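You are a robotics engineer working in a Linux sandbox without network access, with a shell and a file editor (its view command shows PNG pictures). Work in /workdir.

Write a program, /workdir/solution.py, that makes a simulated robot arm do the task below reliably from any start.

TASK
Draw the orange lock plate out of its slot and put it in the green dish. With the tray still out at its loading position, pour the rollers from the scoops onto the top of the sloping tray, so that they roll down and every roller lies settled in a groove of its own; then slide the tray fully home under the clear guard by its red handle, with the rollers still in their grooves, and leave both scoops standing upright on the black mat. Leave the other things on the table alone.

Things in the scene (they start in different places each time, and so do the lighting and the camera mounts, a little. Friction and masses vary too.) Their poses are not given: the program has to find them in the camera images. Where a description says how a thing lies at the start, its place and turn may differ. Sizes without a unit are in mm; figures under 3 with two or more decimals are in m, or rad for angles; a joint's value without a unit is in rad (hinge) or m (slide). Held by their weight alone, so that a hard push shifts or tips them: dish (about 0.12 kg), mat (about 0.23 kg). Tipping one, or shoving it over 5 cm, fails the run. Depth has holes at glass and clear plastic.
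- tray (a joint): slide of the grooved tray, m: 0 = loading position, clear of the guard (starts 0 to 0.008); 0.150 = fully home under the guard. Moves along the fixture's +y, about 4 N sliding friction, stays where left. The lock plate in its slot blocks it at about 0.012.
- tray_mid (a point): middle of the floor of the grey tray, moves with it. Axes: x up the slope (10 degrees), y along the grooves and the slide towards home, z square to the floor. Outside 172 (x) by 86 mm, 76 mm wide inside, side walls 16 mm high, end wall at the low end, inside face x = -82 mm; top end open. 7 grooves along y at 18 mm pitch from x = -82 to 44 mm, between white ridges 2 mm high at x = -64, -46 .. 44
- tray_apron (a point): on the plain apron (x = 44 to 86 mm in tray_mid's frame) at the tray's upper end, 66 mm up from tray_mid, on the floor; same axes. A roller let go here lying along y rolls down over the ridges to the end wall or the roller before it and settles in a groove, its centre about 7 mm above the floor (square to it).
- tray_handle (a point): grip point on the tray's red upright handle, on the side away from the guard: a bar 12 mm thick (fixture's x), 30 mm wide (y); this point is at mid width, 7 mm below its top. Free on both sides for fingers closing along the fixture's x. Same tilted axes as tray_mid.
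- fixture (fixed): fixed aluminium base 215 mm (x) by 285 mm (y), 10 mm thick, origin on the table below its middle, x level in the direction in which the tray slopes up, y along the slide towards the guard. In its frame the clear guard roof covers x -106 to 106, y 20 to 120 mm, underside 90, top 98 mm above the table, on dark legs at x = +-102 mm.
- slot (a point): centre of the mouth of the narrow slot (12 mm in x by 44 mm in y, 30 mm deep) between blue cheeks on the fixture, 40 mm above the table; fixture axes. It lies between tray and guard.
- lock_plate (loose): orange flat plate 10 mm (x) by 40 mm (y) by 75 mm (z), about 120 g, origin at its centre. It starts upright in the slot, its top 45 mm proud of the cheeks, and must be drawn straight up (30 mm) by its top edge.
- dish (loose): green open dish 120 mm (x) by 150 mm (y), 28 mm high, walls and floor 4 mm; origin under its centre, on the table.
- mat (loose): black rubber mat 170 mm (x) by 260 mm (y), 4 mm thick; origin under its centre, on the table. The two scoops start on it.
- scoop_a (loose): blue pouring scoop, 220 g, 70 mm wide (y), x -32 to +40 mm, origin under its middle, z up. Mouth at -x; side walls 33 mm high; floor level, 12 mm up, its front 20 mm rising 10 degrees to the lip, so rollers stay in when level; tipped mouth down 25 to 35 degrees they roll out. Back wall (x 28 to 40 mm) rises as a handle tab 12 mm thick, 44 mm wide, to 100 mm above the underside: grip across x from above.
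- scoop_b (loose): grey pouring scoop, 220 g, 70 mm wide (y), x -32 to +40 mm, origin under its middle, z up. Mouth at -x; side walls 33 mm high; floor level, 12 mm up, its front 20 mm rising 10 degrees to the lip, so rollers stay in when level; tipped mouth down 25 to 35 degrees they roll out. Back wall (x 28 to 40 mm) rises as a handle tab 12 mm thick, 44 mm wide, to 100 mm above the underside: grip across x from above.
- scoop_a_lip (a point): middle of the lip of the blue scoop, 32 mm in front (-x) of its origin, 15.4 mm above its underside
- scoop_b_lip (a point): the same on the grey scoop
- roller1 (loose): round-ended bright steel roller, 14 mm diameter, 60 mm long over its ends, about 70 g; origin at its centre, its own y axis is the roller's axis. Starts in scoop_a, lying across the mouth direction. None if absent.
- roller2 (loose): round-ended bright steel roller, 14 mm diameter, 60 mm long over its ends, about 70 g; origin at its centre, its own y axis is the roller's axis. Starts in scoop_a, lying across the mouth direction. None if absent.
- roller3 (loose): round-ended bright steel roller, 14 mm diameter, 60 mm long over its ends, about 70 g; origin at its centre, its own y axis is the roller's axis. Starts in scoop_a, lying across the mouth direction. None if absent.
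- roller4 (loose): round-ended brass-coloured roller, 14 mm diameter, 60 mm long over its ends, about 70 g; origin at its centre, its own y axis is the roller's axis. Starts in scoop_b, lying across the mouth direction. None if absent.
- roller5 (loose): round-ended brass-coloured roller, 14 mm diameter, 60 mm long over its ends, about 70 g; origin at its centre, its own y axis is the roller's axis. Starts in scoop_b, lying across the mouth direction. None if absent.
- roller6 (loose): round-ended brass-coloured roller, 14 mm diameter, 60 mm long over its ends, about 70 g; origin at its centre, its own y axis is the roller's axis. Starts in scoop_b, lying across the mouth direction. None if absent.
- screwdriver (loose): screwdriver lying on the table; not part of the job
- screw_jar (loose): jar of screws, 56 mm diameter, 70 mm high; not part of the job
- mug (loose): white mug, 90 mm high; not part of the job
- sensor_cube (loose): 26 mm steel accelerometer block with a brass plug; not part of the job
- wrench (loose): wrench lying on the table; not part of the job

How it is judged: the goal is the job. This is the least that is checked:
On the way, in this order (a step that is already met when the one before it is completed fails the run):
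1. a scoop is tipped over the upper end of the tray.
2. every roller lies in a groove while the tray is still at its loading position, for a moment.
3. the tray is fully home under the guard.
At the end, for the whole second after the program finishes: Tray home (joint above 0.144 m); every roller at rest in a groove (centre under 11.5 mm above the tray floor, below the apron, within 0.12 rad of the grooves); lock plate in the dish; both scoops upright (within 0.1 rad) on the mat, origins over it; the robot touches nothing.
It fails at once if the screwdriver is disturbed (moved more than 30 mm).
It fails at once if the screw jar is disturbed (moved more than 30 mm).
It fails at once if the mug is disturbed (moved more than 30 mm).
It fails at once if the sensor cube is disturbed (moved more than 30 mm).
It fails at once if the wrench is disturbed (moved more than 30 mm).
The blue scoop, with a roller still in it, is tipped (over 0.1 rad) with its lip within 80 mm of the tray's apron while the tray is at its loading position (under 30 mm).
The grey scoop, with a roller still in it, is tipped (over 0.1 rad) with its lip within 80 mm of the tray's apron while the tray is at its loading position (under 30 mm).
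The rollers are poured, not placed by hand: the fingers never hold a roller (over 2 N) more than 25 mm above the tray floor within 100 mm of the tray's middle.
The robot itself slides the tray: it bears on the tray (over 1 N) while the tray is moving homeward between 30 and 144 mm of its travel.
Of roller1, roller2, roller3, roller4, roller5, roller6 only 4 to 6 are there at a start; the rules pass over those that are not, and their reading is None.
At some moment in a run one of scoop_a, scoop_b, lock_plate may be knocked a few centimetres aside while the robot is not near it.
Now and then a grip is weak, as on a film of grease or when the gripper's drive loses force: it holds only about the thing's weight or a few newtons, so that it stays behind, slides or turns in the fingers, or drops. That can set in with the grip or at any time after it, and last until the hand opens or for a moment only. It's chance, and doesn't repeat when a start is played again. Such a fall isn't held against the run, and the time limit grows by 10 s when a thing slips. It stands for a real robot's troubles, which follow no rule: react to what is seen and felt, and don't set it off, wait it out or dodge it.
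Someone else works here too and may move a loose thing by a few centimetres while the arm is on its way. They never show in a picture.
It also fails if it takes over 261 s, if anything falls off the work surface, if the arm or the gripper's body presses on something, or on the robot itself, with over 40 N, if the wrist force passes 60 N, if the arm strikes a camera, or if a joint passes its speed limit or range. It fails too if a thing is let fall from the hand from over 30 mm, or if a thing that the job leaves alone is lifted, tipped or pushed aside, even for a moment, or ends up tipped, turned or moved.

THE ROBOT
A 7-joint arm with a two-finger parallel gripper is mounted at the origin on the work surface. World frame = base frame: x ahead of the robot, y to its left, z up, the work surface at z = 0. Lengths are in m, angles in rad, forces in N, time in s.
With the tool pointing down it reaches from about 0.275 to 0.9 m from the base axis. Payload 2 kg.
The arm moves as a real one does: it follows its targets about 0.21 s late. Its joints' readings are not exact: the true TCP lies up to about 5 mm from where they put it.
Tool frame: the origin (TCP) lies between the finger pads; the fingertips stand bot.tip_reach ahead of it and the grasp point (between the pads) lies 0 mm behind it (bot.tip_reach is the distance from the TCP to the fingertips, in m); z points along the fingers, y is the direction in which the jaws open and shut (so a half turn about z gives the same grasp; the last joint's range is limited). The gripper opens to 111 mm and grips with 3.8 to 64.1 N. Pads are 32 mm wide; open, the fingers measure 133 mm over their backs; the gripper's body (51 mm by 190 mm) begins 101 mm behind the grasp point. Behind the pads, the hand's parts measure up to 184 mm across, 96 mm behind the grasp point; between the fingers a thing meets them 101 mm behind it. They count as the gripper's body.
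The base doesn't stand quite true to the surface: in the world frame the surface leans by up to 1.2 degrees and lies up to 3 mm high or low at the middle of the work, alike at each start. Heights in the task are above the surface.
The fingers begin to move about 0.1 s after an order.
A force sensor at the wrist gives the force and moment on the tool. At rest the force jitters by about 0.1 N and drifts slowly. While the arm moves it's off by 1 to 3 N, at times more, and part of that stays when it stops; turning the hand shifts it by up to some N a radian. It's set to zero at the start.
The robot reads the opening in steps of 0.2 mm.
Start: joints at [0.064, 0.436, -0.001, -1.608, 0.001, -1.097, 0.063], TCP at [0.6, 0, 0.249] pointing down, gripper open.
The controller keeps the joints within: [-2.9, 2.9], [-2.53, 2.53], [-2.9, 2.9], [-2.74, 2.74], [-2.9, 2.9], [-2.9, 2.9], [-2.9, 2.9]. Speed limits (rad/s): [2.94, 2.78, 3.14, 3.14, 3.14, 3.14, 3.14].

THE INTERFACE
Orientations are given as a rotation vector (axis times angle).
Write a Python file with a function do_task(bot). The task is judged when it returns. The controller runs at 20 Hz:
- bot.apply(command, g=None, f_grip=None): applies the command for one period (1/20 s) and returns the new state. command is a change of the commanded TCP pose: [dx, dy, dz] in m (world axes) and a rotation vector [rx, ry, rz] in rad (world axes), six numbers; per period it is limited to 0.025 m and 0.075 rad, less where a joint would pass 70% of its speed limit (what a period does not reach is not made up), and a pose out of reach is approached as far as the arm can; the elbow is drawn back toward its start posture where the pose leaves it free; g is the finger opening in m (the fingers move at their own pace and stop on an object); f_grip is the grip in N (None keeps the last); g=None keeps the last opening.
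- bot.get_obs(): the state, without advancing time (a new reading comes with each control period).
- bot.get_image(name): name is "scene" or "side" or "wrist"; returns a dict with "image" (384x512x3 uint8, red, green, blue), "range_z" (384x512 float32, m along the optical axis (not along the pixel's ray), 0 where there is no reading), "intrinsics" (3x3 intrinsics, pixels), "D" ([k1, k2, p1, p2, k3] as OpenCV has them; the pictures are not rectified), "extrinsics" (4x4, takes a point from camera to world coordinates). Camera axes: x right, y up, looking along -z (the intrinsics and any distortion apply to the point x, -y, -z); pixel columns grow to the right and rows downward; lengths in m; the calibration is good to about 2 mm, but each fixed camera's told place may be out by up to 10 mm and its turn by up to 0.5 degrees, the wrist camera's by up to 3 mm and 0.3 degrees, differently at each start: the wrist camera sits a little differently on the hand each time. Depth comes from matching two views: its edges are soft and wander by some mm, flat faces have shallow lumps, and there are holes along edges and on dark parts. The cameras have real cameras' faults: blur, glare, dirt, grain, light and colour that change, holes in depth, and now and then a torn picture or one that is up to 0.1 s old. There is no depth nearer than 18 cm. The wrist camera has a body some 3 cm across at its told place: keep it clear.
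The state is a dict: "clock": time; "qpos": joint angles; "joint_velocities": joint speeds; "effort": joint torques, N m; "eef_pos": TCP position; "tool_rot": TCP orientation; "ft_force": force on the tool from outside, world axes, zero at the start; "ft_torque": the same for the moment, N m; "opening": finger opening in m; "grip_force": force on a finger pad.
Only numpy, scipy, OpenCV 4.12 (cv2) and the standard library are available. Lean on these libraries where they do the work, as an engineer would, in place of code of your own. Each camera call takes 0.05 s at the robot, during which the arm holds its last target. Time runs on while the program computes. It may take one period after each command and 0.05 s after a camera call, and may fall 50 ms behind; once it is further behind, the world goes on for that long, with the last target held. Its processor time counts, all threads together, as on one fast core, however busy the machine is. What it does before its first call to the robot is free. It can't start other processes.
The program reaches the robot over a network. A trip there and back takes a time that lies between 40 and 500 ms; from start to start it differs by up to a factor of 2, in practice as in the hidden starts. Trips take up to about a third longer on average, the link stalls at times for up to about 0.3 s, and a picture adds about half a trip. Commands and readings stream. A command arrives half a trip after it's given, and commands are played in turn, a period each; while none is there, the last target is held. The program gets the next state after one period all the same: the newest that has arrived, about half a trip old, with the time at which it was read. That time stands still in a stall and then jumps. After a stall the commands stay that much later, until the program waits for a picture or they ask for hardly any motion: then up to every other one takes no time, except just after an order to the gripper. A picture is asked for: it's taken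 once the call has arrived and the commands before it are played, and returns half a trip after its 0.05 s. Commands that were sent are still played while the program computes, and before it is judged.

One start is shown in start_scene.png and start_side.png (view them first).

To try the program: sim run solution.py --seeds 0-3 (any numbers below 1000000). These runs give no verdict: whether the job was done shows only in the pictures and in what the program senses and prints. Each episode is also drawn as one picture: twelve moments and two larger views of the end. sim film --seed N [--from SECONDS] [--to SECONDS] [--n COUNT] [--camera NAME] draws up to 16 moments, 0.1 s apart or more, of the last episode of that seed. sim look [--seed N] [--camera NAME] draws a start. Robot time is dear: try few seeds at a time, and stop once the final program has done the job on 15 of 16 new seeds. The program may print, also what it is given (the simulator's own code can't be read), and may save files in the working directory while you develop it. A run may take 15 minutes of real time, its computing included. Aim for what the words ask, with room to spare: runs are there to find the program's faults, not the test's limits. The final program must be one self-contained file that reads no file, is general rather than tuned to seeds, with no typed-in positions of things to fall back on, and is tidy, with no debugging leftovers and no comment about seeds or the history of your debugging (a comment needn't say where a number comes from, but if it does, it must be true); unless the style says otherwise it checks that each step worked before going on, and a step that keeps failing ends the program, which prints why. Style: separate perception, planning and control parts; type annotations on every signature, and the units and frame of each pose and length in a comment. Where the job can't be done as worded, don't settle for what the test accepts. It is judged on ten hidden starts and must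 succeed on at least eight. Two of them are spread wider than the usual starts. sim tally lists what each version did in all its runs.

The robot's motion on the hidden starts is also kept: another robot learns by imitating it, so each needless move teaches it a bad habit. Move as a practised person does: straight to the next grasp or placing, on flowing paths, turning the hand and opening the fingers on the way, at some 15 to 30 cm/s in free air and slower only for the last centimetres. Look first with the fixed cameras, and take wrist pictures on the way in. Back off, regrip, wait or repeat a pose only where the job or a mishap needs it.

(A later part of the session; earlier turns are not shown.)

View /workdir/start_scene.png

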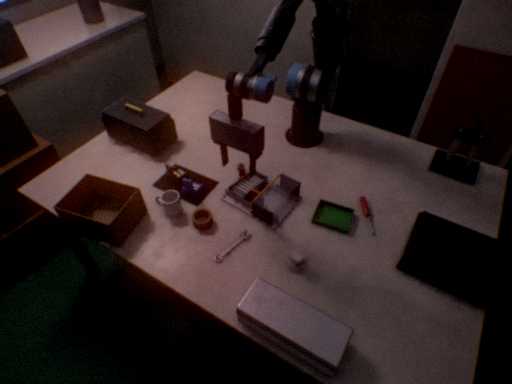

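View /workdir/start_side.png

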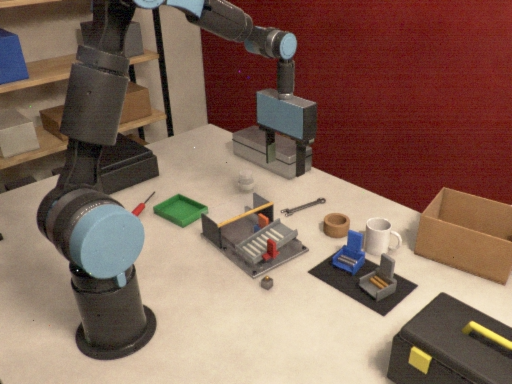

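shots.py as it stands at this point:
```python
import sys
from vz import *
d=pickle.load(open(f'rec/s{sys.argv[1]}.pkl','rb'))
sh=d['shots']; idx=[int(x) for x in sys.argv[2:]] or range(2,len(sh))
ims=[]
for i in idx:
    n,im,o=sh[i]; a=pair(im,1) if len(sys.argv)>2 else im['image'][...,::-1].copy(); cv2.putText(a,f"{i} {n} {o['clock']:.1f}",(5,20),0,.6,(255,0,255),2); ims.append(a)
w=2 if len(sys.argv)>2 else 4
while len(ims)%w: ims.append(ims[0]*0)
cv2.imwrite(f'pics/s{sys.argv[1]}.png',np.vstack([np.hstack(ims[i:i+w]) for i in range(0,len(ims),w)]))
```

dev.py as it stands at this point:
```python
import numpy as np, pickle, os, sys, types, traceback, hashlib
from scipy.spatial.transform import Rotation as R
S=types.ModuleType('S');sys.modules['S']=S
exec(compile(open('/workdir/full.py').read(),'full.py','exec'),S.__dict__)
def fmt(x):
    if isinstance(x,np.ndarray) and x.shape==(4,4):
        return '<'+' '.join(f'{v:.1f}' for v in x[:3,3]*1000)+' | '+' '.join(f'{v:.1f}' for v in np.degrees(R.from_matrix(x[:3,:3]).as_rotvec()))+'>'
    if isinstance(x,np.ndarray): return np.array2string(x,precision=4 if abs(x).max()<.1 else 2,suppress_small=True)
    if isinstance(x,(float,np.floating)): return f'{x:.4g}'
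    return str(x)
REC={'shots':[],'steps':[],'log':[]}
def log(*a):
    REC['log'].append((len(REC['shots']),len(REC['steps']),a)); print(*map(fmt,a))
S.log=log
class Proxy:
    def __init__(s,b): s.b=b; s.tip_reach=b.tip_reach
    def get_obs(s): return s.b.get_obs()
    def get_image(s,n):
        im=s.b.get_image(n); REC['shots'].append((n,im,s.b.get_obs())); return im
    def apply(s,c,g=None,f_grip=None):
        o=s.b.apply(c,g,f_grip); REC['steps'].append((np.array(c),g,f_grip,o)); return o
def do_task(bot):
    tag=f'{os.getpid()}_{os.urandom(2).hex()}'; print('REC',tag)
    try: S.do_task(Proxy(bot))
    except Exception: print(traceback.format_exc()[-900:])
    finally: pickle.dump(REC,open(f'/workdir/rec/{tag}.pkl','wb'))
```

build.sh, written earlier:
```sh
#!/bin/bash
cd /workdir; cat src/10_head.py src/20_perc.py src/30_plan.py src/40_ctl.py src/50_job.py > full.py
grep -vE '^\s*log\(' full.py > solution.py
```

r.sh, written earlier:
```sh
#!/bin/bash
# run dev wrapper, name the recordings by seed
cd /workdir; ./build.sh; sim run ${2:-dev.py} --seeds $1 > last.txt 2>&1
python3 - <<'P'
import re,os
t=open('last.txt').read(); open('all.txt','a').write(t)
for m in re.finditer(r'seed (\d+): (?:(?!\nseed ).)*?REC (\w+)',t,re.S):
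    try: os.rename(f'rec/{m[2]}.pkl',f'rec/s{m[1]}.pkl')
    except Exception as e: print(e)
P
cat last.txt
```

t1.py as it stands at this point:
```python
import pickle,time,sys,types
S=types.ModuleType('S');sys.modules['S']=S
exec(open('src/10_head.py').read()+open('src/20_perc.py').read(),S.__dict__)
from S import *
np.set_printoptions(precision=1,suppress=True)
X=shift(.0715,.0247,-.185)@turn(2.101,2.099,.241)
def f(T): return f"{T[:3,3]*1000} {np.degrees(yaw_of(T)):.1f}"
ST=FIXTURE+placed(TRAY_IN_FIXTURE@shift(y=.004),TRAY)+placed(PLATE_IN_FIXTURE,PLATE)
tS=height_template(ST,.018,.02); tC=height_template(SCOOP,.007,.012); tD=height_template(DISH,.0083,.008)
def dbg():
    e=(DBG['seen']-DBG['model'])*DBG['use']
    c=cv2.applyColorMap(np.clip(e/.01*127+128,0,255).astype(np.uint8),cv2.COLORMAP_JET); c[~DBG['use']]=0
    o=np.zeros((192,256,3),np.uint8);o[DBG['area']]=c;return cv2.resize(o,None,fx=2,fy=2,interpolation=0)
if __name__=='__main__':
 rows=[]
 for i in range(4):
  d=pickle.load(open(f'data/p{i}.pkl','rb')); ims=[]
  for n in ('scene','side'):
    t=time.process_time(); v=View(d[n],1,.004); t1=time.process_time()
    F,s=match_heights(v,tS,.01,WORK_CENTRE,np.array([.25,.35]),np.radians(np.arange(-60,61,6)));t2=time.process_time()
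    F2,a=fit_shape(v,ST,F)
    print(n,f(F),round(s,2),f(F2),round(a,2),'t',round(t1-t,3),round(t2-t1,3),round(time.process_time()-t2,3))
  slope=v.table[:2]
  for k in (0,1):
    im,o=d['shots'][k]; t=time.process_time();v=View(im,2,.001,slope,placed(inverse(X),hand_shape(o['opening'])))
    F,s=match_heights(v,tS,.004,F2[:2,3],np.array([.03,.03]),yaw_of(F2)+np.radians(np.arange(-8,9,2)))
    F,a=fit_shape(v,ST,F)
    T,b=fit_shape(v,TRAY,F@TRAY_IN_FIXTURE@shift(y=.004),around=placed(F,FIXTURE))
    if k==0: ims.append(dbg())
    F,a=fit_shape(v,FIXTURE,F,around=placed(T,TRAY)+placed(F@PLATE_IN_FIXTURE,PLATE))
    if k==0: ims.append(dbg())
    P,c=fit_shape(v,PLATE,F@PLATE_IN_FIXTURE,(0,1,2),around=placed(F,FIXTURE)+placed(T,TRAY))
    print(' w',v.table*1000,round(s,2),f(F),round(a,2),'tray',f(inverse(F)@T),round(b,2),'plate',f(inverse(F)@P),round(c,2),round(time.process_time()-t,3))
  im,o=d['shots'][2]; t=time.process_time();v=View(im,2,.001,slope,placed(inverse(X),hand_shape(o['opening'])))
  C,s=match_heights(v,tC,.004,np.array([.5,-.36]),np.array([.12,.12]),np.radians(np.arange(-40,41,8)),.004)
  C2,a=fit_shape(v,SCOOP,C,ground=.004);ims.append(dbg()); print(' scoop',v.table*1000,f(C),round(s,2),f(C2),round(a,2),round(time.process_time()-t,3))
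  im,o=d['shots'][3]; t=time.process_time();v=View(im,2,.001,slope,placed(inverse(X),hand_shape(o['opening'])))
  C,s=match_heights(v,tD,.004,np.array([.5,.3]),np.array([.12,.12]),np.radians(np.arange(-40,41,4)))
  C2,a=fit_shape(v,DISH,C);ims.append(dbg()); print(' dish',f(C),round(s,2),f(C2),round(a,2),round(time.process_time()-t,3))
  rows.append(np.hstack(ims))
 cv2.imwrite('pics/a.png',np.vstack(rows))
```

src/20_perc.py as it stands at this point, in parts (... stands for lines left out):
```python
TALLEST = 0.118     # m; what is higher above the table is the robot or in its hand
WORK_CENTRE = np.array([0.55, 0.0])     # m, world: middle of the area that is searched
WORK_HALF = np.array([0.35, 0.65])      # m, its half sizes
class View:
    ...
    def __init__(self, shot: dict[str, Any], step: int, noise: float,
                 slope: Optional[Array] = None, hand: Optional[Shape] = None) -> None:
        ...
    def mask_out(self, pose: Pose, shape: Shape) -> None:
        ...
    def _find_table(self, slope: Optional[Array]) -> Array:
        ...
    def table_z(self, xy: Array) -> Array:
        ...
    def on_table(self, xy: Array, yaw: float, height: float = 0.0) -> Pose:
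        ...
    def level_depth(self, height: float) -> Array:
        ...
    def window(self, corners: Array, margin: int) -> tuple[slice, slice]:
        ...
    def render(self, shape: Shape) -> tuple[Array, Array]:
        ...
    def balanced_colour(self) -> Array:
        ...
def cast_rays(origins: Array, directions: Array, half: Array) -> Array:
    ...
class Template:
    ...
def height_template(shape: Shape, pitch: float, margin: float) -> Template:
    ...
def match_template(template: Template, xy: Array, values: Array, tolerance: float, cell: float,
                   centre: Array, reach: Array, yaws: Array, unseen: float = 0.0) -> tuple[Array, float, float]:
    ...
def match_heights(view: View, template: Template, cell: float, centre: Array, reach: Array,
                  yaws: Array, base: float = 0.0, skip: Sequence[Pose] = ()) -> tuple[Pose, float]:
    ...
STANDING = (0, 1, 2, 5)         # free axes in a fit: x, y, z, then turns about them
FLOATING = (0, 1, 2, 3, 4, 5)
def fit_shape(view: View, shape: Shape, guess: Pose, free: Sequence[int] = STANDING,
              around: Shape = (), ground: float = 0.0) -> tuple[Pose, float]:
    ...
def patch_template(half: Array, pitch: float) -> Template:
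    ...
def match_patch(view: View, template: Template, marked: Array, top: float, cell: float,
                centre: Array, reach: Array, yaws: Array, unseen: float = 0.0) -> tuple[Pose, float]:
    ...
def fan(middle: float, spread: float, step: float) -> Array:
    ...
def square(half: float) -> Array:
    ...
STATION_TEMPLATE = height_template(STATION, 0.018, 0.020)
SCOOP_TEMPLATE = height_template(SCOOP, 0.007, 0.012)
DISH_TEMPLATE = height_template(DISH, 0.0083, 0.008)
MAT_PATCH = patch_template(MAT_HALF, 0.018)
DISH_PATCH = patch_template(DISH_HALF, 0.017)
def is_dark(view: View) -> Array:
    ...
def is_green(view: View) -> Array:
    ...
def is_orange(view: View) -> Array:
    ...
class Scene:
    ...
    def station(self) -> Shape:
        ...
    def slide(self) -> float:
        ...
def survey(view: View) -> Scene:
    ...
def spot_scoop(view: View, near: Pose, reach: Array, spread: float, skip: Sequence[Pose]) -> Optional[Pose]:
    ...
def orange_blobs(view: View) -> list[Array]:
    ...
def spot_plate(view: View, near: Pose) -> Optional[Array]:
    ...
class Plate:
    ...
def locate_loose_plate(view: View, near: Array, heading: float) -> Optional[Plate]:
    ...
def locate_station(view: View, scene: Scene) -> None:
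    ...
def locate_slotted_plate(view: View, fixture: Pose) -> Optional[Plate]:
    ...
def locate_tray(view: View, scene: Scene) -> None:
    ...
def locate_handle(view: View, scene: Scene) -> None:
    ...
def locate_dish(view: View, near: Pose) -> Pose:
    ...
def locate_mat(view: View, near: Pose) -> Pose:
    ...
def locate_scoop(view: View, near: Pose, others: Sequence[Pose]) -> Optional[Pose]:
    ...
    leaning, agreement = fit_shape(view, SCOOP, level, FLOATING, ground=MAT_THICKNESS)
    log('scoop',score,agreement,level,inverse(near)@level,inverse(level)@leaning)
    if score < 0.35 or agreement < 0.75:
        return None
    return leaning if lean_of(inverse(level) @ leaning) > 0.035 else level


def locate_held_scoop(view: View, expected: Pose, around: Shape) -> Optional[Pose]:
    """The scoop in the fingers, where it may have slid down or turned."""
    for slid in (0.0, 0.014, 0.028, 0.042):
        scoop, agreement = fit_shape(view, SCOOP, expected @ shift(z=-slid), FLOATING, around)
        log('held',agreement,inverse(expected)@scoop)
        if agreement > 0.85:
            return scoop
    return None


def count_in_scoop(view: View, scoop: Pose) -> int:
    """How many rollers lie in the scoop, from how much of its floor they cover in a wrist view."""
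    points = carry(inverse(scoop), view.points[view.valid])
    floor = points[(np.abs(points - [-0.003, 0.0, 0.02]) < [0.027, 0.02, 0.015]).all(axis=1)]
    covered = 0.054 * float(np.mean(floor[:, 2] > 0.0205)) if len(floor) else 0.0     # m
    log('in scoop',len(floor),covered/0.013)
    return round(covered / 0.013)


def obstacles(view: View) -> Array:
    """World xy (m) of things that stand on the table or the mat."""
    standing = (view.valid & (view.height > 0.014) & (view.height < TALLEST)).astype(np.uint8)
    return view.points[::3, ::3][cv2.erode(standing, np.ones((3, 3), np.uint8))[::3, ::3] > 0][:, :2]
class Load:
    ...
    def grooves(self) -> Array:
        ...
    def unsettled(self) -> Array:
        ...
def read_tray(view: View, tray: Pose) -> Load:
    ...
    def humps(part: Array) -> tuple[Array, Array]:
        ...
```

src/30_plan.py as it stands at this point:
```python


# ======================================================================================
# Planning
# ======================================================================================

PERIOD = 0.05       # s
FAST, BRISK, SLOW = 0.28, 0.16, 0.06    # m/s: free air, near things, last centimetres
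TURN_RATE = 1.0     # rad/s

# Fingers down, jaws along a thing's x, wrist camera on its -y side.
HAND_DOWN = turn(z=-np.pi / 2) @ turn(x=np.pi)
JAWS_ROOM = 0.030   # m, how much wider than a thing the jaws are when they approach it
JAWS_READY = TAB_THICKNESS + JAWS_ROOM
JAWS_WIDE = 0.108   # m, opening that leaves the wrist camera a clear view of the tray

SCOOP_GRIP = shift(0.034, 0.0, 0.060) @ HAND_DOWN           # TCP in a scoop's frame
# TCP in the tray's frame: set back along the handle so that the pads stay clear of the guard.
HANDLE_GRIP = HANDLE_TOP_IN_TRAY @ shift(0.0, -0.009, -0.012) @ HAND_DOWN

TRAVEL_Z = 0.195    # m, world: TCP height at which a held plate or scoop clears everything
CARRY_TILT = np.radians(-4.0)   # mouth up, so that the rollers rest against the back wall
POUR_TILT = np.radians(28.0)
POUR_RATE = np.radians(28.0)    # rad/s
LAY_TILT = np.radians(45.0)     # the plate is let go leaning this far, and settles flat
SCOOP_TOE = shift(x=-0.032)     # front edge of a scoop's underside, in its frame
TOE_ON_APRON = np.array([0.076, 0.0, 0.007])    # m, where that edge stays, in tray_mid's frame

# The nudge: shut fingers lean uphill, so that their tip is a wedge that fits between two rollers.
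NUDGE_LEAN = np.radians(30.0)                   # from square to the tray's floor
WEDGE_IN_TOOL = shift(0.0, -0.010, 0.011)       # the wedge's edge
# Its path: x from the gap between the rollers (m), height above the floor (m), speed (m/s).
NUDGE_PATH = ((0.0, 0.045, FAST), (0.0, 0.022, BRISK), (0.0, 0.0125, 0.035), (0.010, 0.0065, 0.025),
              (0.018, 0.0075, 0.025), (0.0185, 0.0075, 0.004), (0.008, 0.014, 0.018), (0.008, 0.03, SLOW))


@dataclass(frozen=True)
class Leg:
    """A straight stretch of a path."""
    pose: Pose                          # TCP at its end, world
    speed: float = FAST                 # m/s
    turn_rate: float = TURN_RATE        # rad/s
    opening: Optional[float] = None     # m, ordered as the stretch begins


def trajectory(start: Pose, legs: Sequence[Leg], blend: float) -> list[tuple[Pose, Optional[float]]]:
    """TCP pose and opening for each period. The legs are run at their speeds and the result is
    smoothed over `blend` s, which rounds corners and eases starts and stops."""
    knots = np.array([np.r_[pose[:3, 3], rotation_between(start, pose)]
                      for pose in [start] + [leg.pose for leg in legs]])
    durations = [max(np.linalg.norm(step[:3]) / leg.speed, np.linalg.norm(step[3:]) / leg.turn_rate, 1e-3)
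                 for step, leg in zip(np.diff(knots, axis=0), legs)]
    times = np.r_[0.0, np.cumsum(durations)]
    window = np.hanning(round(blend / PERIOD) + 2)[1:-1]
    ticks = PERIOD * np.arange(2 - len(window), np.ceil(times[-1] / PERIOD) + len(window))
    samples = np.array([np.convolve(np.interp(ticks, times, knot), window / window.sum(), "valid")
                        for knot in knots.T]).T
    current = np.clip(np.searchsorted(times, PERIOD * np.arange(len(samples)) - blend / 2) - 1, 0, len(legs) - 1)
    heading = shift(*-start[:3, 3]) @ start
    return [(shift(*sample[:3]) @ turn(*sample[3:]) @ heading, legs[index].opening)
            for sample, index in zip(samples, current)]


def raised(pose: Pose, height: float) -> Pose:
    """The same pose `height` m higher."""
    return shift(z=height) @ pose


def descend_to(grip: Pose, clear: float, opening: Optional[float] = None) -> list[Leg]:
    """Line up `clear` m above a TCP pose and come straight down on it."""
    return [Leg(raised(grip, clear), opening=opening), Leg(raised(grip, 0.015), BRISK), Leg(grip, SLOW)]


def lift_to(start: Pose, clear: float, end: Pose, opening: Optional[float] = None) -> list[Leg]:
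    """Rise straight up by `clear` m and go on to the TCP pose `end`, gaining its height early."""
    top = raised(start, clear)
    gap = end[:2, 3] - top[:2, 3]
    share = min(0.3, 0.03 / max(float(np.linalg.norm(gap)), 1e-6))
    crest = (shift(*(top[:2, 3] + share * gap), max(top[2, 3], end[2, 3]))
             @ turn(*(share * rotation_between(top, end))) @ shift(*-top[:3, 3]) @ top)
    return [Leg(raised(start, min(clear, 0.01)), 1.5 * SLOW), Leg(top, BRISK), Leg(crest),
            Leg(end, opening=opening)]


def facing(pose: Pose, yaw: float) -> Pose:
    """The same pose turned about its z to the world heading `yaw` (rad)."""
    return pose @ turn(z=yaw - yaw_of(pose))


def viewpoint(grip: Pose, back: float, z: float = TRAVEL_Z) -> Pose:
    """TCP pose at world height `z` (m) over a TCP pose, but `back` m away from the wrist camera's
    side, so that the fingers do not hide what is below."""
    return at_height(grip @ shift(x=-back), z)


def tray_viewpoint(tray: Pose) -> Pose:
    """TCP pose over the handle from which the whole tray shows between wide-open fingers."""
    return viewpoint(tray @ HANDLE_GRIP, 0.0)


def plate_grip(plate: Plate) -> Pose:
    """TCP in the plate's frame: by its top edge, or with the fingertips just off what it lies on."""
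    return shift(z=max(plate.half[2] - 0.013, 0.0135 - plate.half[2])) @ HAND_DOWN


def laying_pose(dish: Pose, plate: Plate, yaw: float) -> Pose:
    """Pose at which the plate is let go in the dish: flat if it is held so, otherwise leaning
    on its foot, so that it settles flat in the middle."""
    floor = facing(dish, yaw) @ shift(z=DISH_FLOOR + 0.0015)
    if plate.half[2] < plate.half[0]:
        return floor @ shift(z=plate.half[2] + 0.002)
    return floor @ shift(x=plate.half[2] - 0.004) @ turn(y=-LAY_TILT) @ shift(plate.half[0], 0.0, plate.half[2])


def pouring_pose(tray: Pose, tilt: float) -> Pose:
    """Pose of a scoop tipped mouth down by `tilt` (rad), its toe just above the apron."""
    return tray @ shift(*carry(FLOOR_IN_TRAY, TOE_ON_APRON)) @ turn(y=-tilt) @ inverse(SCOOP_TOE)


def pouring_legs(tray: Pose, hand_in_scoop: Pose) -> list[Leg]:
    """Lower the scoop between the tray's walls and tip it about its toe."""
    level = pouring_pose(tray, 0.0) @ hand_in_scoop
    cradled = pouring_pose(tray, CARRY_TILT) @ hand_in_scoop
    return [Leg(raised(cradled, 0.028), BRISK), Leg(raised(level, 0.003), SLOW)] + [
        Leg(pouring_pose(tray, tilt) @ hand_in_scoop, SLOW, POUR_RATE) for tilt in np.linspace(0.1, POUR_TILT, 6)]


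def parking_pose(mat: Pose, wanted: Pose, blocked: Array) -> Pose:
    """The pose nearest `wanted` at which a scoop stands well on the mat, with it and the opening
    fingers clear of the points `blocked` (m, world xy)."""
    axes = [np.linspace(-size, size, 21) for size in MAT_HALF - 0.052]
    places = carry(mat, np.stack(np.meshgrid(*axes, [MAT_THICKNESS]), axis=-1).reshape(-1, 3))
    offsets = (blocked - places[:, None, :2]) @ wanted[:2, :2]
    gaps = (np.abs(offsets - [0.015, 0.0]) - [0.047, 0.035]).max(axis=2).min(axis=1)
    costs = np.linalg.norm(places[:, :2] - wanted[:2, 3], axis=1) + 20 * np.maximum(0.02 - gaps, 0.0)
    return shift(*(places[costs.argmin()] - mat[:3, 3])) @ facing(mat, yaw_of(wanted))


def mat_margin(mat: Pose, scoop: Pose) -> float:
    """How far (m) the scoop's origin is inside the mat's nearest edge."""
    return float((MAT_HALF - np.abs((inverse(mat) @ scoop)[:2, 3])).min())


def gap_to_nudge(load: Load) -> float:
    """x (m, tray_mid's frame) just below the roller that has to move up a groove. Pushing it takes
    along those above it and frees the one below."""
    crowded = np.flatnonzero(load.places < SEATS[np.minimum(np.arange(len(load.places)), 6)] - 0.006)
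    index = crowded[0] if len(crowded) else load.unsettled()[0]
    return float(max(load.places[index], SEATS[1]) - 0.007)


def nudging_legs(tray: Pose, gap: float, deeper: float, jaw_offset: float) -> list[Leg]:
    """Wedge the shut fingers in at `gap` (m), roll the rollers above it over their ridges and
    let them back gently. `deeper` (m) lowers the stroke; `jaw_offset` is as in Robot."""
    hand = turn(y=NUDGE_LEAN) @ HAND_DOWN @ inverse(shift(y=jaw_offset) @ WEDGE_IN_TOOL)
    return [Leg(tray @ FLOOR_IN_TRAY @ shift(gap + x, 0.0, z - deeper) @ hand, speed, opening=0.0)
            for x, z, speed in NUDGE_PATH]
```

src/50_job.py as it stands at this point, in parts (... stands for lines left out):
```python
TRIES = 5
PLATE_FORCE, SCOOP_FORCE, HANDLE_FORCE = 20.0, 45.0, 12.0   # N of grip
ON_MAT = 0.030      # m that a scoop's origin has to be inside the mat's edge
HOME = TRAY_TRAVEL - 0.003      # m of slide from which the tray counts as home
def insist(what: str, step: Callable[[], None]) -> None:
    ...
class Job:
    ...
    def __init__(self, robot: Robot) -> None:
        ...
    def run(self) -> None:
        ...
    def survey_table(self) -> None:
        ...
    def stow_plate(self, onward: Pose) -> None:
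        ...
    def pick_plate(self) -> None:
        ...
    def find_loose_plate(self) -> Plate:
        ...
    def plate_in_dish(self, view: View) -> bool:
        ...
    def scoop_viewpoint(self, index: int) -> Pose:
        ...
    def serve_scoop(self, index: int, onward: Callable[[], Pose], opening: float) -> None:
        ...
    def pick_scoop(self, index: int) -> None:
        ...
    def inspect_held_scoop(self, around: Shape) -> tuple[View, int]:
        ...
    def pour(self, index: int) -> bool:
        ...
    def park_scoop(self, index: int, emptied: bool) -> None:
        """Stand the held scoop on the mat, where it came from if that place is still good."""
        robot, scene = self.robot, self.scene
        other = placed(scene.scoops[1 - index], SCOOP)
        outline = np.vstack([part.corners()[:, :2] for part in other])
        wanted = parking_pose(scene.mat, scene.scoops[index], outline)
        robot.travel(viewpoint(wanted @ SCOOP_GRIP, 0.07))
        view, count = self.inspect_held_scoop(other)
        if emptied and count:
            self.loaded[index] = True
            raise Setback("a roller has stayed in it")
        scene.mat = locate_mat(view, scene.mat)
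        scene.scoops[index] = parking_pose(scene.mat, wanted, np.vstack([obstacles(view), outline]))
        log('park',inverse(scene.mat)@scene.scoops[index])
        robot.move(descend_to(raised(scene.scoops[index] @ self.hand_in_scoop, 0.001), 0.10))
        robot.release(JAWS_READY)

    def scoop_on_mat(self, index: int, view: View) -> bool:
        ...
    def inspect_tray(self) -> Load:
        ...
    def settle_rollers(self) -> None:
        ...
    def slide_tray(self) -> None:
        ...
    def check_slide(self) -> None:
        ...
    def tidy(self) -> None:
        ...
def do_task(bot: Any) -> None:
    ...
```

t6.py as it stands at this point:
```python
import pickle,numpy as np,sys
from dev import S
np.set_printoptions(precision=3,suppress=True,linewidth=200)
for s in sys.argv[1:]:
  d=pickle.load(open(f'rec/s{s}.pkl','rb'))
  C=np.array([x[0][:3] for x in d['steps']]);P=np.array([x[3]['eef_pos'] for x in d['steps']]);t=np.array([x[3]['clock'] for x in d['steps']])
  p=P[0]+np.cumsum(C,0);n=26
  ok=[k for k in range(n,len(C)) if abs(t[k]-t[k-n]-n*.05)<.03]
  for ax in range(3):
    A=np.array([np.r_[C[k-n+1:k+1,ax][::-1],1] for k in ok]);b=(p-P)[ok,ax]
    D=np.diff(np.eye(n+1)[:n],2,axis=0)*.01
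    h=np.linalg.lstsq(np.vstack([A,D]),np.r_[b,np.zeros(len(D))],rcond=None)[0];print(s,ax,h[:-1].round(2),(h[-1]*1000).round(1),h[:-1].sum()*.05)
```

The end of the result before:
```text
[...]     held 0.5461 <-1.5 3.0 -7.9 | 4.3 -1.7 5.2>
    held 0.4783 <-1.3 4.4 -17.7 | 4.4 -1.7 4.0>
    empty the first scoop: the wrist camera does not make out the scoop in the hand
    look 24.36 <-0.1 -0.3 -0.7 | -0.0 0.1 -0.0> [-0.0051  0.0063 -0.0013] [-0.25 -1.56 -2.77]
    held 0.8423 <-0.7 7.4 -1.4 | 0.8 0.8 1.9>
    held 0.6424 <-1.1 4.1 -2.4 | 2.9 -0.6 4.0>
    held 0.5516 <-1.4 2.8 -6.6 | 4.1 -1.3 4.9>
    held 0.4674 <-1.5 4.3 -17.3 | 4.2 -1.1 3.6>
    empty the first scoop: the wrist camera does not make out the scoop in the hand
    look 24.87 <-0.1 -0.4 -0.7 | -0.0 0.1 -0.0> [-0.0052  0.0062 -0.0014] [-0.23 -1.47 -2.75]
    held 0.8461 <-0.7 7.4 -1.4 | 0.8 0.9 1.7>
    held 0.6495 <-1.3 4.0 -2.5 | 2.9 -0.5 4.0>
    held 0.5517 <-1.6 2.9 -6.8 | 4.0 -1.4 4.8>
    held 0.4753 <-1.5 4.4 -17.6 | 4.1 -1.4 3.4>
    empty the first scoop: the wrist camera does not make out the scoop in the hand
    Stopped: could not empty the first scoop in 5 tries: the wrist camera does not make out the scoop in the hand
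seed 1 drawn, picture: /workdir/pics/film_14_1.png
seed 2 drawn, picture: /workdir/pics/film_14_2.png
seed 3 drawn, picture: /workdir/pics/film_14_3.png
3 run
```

```bash
cd /workdir; python3 shots.py 1 6 7 11 12
```

View /workdir/pics/s1.png

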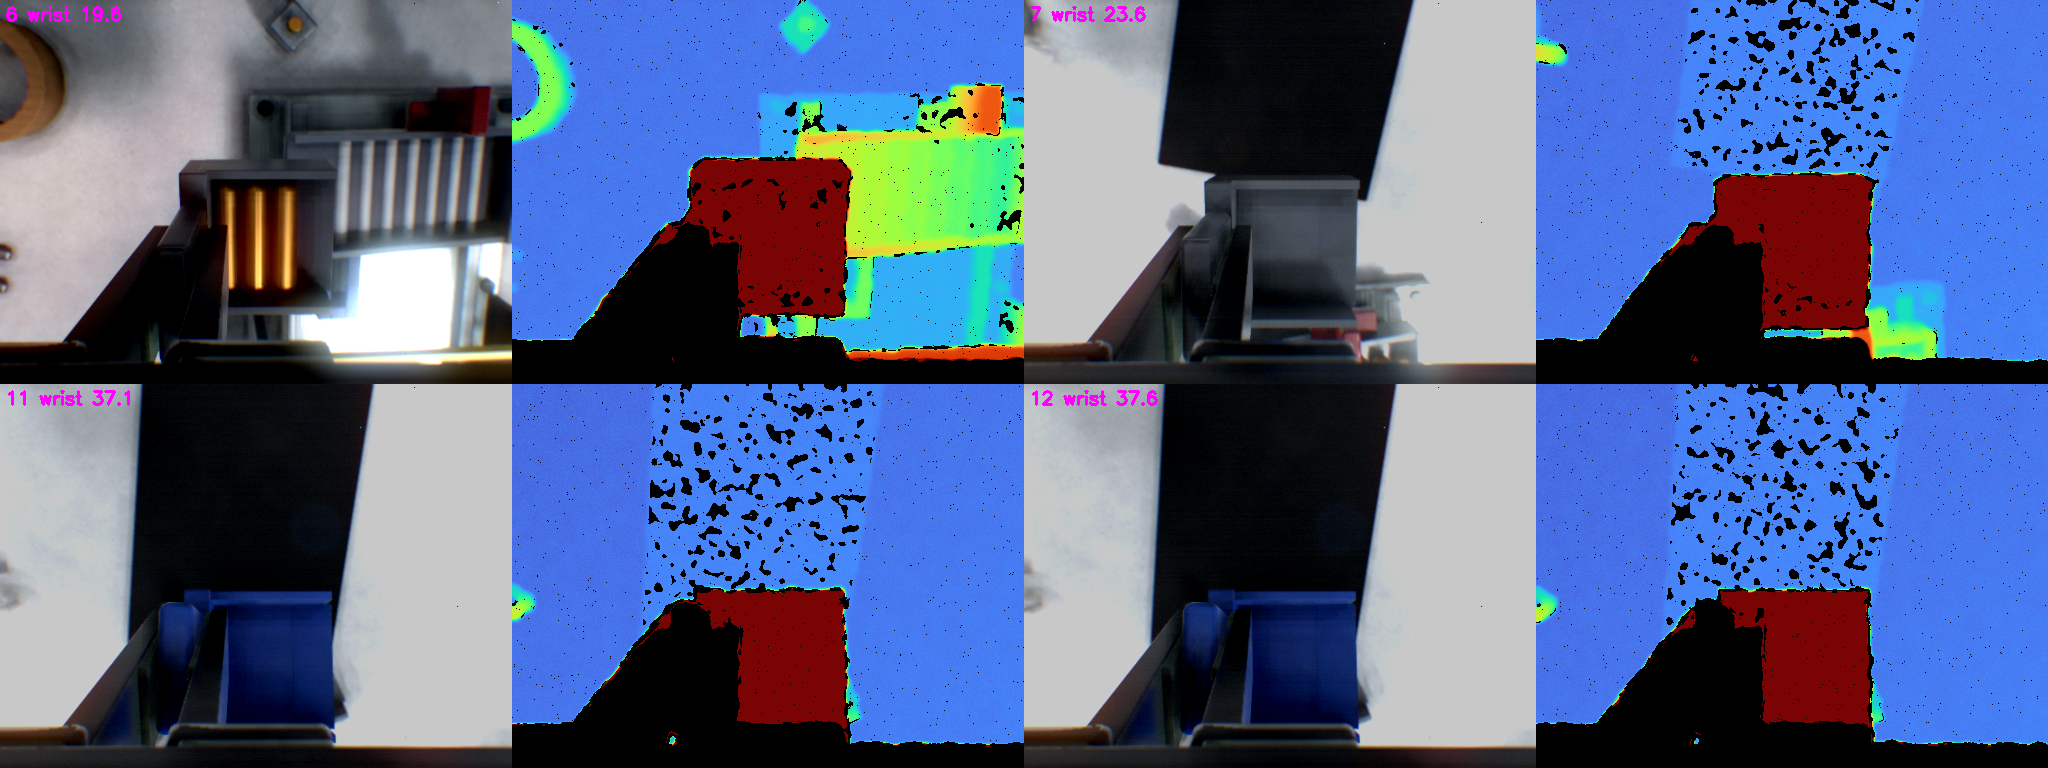

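```bash
cd /workdir; python3 - <<'E'
s=open('src/20_perc.py').read()
a=s.index("def locate_held_scoop"); b=s.index("def count_in_scoop")
s=s[:a]+'''def locate_held_scoop(view: View, expected: Pose, around: Shape) -> Optional[Pose]:
    """The scoop in the fingers, where it may have slid down or turned about the jaws' axis."""
    best, agreement = fit_shape(view, SCOOP, expected, FLOATING, around)
    if agreement < 0.93:
        guesses = [expected @ shift(y=aside, z=0.06 - slid) @ turn(x=angle) @ shift(z=-0.06)
                   for slid, aside, angle in ((0.012, 0, 0), (0.025, 0, 0), (0.04, 0, 0), (0, 0.008, 0), (0, -0.008, 0),
                                              (0, 0, 0.17), (0, 0, -0.17), (0, 0, 0.35), (0, 0, -0.35))]
        for guess in [best] + guesses:
            scoop, agreed = fit_shape(view, SCOOP, guess, FLOATING, around)
            if agreed > agreement:
                best, agreement = fit_shape(view, SCOOP, scoop, FLOATING, around)
            if agreement > 0.95:
                break
    log('held',agreement,inverse(expected)@best)
    return best if agreement > 0.8 else None


'''+s[b:]
open('src/20_perc.py','w').write(s)
s=open('src/30_plan.py').read()
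s=s.replace('''def parking_pose''','''def leaving_legs(tray: Pose, hand_in_scoop: Pose) -> list[Leg]:
    """Lift the tipped scoop out from between the tray's walls, righting it on the way."""
    return [Leg(raised(pouring_pose(tray, 0.6 * POUR_TILT) @ hand_in_scoop, 0.030), BRISK),
            Leg(raised(pouring_pose(tray, 0.25 * POUR_TILT) @ hand_in_scoop, 0.058))]


def parking_pose''')
open('src/30_plan.py','w').write(s)
s=open('src/50_job.py').read()
s=s.replace("""        robot.travel(viewpoint(wanted @ SCOOP_GRIP, 0.07))
""","""        hover = viewpoint(wanted @ SCOOP_GRIP, 0.07)
        if lean_of(robot.target @ inverse(HAND_DOWN)) > 0.2:
            robot.move(leaving_legs(scene.tray, self.hand_in_scoop) + [Leg(hover)])
        else:
            robot.travel(hover)
""")
open('src/50_job.py','w').write(s)
E
./build.sh; cat > t8.py <<'E'
from dev import *
from S import *
import time
X=shift(.0715,.0247,-.185)@turn(2.101,2.099,.241)
for s,i in ((1,7),(1,11),(2,7),(3,7)):
  n,im,o=pickle.load(open(f'rec/s{s}.pkl','rb'))['shots'][i]
  v=View(im,2,.001,np.array([-.0065,.0055]),placed(inverse(X),hand_shape(o['opening'])))
  t=time.process_time();locate_held_scoop(v,v.camera@inverse(X)@inverse(SCOOP_GRIP),[]);print(time.process_time()-t)
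E
OMP_NUM_THREADS=1 python3 t8.py;  ./r.sh 1-3 | grep -vE "^    (look|mat|in scoop| spot scoop|slotted|survey|grasp)"
```

```text
held 0.984 <0.3 7.9 -0.5 | 5.3 2.4 0.5>
0.14385823900000005
held 0.9804 <-0.3 26.7 0.4 | 14.7 1.8 1.8>
0.5832972800000003
held 0.9974 <-2.2 13.8 -1.3 | 9.3 2.1 -0.3>
0.4917412269999999
held 0.976 <-1.5 9.0 -1.3 | 6.6 2.5 0.3>
0.501506359
seed 1: ran (48.02 s, 1.48 s of it while the program computed)
  peaks (forces smoothed over 0.04 s; joint_speed as a share of its limit): {'wrist_N': 21.38, 'joint_speed': 0.64}; upsets: ['scoop_b knocked at 34.5 s']
  printed:
    REC 17621_e208
    station 0.5534 0.9985 -0.001012 <424.4 6.4 2.4 | 0.4 0.3 10.3> <-0.0 -82.9 44.8 | 0.0 0.0 -0.1>
    dish 0.5469 0.9347 <377.6 420.8 4.2 | 0.2 0.3 -6.0> <-13.8 34.4 6.2 | 0.0 -0.1 9.0>
     spot plate [0.0068 0.0078 0.0135]
    scoop 0.6576 0.9565 <476.9 -306.0 3.6 | 0.4 0.3 5.7> <-2.3 8.8 5.5 | 0.1 -0.1 -1.7> <-0.3 -0.3 -0.1 | -0.6 0.3 -0.2>
    held 0.9831 <1.3 0.1 -0.9 | -0.2 0.3 -0.3>
    grip <-0.2 -1.5 1.0 | -0.3 0.2 0.3> 44.96
    tray 0.9923 <0.1 -0.2 -0.4 | -0.0 0.0 -0.0>
    held 0.9914 <-0.3 -0.3 0.2 | -0.1 0.6 0.5>
    park <-9.9 46.8 4.0 | 0.0 -0.0 11.7>
    on mat 0.07927
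    scoop 0.7016 0.9621 <459.5 -415.9 2.8 | 0.5 0.4 0.8> <-1.8 7.0 5.0 | 0.2 -0.1 -1.7> <-0.2 -0.2 0.0 | -0.5 0.3 -0.1>
    held 0.9686 <1.5 0.5 -1.9 | -0.1 -0.3 0.1>
    grip <-0.7 -1.2 1.7 | 0.3 0.1 -0.1> 44.99
    tray 0.989 <0.2 0.0 0.1 | -0.0 0.0 -0.0>
    held 0.988 <-0.4 0.0 0.0 | 0.2 0.9 0.2>
    park <-13.2 -15.6 4.0 | 0.0 -0.0 6.8>
    on mat 0.073
    tray 0.9956 <-1.3 0.7 0.1 | -0.0 0.0 -0.0>
    load [-74.5 -60.5 -47.  -33.  -18.5  -3. ] [13.62 14.88 15.7  14.61 13.72 13.76] [-1.14  2.28  0.    1.14  0.   -1.14] [2 3]
    tray 0.9903 <0.2 -0.3 -0.0 | -0.0 0.0 -0.0>
    ('load',load.places*1000,load.tops*1000,load.skews*57,load.unsettled())
        ~~~^^^^^^^^^^^^^^^^^^^^^^^^^^^^^^^^^^^^^^^^^^^^^^^^^^^^^^^^^^^^^^^^^^^^^^^
      File "/workdir/dev.py", line 13, in log
        REC['log'].append((len(REC['shots']),len(REC['steps']),a)); print(*map(fmt,a))
                                                                    ~~~~~^^^^^^^^^^^^^
      File "/workdir/dev.py", line 8, in fmt
        if isinstance(x,np.ndarray): return np.array2string(x,precision=4 if abs(x).max()<.1 else 2,suppress_small=True)
                                                                             ~~~~~~~~~~^^
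        return umr_maximum(a, axis, None, out, keepdims, initial, where)
    ValueError: zero-size array to reduction operation maximum which has no identity
seed 2: ran (51.93 s, 1.84 s of it while the program computed)
  peaks (forces smoothed over 0.04 s; joint_speed as a share of its limit): {'wrist_N': 13.36, 'joint_speed': 0.58}; upsets: ['dish was moved 19 mm at 7.4 s', 'lock_plate knocked at 46.0 s']
  printed:
    REC 17623_4422
    station 0.5183 0.9964 -0.001457 <498.3 35.9 0.2 | 0.2 0.5 -9.6> <-0.3 -80.9 44.9 | -0.0 -0.0 -0.1>
    dish 0.7393 0.9609 <536.2 299.8 0.9 | 0.2 0.5 -2.6> <-5.8 -17.6 -12.3 | -0.6 0.7 27.4>
     spot plate [-0.0083 -0.0359  0.0115]
    scoop 0.6868 0.9612 <516.4 -285.8 1.8 | 0.3 0.5 2.1> <-16.6 -4.6 -9.4 | -0.2 0.9 -6.6> <-0.0 -0.1 0.0 | -0.1 0.0 0.0>
    held 0.9836 <-1.6 0.0 -0.9 | -0.3 0.5 -0.1>
    grip <-0.3 1.1 1.2 | -0.5 0.3 0.1> 45
    tray 0.9955 <0.3 0.4 -0.0 | 0.0 -0.0 -0.0>
    held 0.9891 <-0.3 0.0 0.1 | 0.0 0.9 -0.0>
    park <9.9 54.6 4.0 | -0.0 -0.0 -6.9>
    on mat 0.06983
    scoop 0.6812 0.9656 <518.3 -393.8 0.7 | 0.4 0.5 2.9> <-15.6 -9.0 -9.4 | -0.2 0.9 -0.7> <0.0 -0.1 -0.0 | -0.2 -0.0 -0.1>
    held 0.9813 <-1.7 0.5 -0.9 | -0.0 0.8 -0.2>
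    grip <-0.4 0.8 1.4 | -0.8 0.0 0.2> 45
    tray 0.9831 <-0.2 -0.0 -0.1 | 0.0 -0.0 -0.0>
    held 0.9995 <-0.2 -0.0 -0.0 | -0.3 0.7 -0.0>
    park <-0.0 -70.2 4.0 | 0.0 0.0 -3.1>
    on mat 0.07736
    tray 0.9809 <-0.6 0.2 -0.8 | 0.0 -0.0 -0.0>
    load [-74.5 -61.  -47.  -32.5 -18.5  -3.5] [14.17 15.8  16.04 14.83 13.82 13.21] [-1.14 -3.42  1.14 -2.28  1.14  0.  ] [1 2 3]
    tray 0.9818 <-0.0 0.1 0.1 | 0.0 -0.0 -0.0>
    load [-75.  -56.5 -38.5 -20.5  -5.5   8.5] [14.07 13.78 13.9  13.72 15.24 15.89] [-2.28 -1.14  2.28 -1.14 -1.14 -1.14] [5]
    settle the rollers: not every roller lies in a groove of its own
    tray 0.9795 <0.0 0.0 -0.1 | 0.0 -0.0 -0.0>
    load [-74.5 -56.  -39.  -20.   -5.5   8.5] [14.17 13.82 14.12 13.74 15.39 15.67] [-3.42 -1.14  1.14  0.   -2.28 -1.14] [5]
    tray 0.995 <0.1 -0.1 0.1 | 0.0 -0.0 -0.0>
    ('load',load.places*1000,load.tops*1000,load.skews*57,load.unsettled())
        ~~~^^^^^^^^^^^^^^^^^^^^^^^^^^^^^^^^^^^^^^^^^^^^^^^^^^^^^^^^^^^^^^^^^^^^^^^
      File "/workdir/dev.py", line 13, in log
        REC['log'].append((len(REC['shots']),len(REC['steps']),a)); print(*map(fmt,a))
                                                                    ~~~~~^^^^^^^^^^^^^
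      File "/workdir/dev.py", line 8, in fmt
        if isinstance(x,np.ndarray): return np.array2string(x,precision=4 if abs(x).max()<.1 else 2,suppress_small=True)
                                                                             ~~~~~~~~~~^^
        return umr_maximum(a, axis, None, out, keepdims, initial, where)
    ValueError: zero-size array to reduction operation maximum which has no identity
seed 3: ran (51.49 s, 1.71 s of it while the program computed)
  peaks (forces smoothed over 0.04 s; joint_speed as a share of its limit): {'wrist_N': 13.31, 'joint_speed': 0.54}; upsets: ['dish was moved 25 mm at 4.2 s', 'lock_plate knocked at 28.8 s']
  printed:
    REC 17625_1714
    station 0.5643 0.9999 -0.001111 <517.1 88.6 -0.6 | 0.3 0.3 1.9> <-0.6 -85.4 44.8 | -0.0 -0.0 -0.1>
    dish 0.7282 0.9673 <504.9 387.2 0.6 | 0.2 0.2 -2.6> <-33.0 8.9 6.0 | 0.4 0.0 -32.6>
     spot plate [ 0.0102 -0.0147  0.0095]
    scoop 0.6371 0.9768 <567.2 -192.5 1.8 | 0.3 0.3 -14.5> <-5.6 -2.3 1.5 | 0.5 0.3 -0.8> <-0.0 -0.1 0.0 | -0.2 0.0 -0.0>
    held 0.9787 <-0.6 -0.2 0.4 | -0.1 0.6 -0.3>
    grip <0.3 0.0 -0.0 | -0.6 0.1 0.3> 45
    tray 0.9951 <-0.7 0.6 -0.3 | 0.0 -0.0 0.0>
    held 0.9868 <-0.4 -0.1 -0.4 | -0.2 1.2 0.6>
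    park <6.6 46.8 4.0 | 0.0 -0.0 -14.5>
    on mat 0.0735
    scoop 0.6441 0.9754 <580.3 -315.2 0.6 | 0.5 0.3 5.9> <-9.7 1.6 -0.1 | 0.7 0.1 0.3> <-0.3 -0.6 -0.0 | -1.1 0.3 -0.2>
    held 0.978 <-0.6 0.1 -0.5 | -0.0 0.8 0.0>
    grip <-0.2 -0.2 0.9 | -0.8 0.0 -0.0> 44.98
    tray 0.9902 <-0.0 -0.1 0.1 | 0.0 -0.0 0.0>
    held 0.9928 <-0.5 -0.2 -0.6 | -0.4 1.4 0.1>
    park <29.7 -62.4 4.0 | 0.0 -0.0 8.9>
    on mat 0.0468
    tray 0.9833 <-0.0 0.9 0.0 | 0.0 -0.0 0.0>
    load [-75.  -60.5 -46.5 -32.5 -18.5  -3. ] [13.86 15.92 16.13 15.11 14.25 14.22] [-1.14 -1.14  3.42  3.42 -2.28 -1.14] [2 3]
    tray 0.9938 <0.1 -0.1 0.1 | 0.0 -0.0 0.0>
    load [-75.  -57.  -38.5 -19.5  -5.5   8.5] [13.18 14.28 14.19 13.94 15.34 16.18] [-2.28  3.42  2.28 -2.28 -2.28  0.  ] [5]
    settle the rollers: not every roller lies in a groove of its own
    tray 0.9924 <0.0 0.0 -0.0 | 0.0 -0.0 0.0>
    load [-75.  -57.  -39.  -20.5  -5.5   8.5] [14.03 14.33 14.17 14.03 15.39 16.17] [ 1.14  0.    1.14 -1.14 -1.14 -1.14] [5]
    tray 0.9931 <0.1 0.0 0.0 | 0.0 -0.0 0.0>
    ('load',load.places*1000,load.tops*1000,load.skews*57,load.unsettled())
        ~~~^^^^^^^^^^^^^^^^^^^^^^^^^^^^^^^^^^^^^^^^^^^^^^^^^^^^^^^^^^^^^^^^^^^^^^^
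      File "/workdir/dev.py", line 13, in log
        REC['log'].append((len(REC['shots']),len(REC['steps']),a)); print(*map(fmt,a))
                                                                    ~~~~~^^^^^^^^^^^^^
      File "/workdir/dev.py", line 8, in fmt
        if isinstance(x,np.ndarray): return np.array2string(x,precision=4 if abs(x).max()<.1 else 2,suppress_small=True)
                                                                             ~~~~~~~~~~^^
        return umr_maximum(a, axis, None, out, keepdims, initial, where)
    ValueError: zero-size array to reduction operation maximum which has no identity
seed 1 drawn, picture: /workdir/pics/film_17_1.png
seed 2 drawn, picture: /workdir/pics/film_17_2.png
seed 3 drawn, picture: /workdir/pics/film_17_3.png
3 run
```

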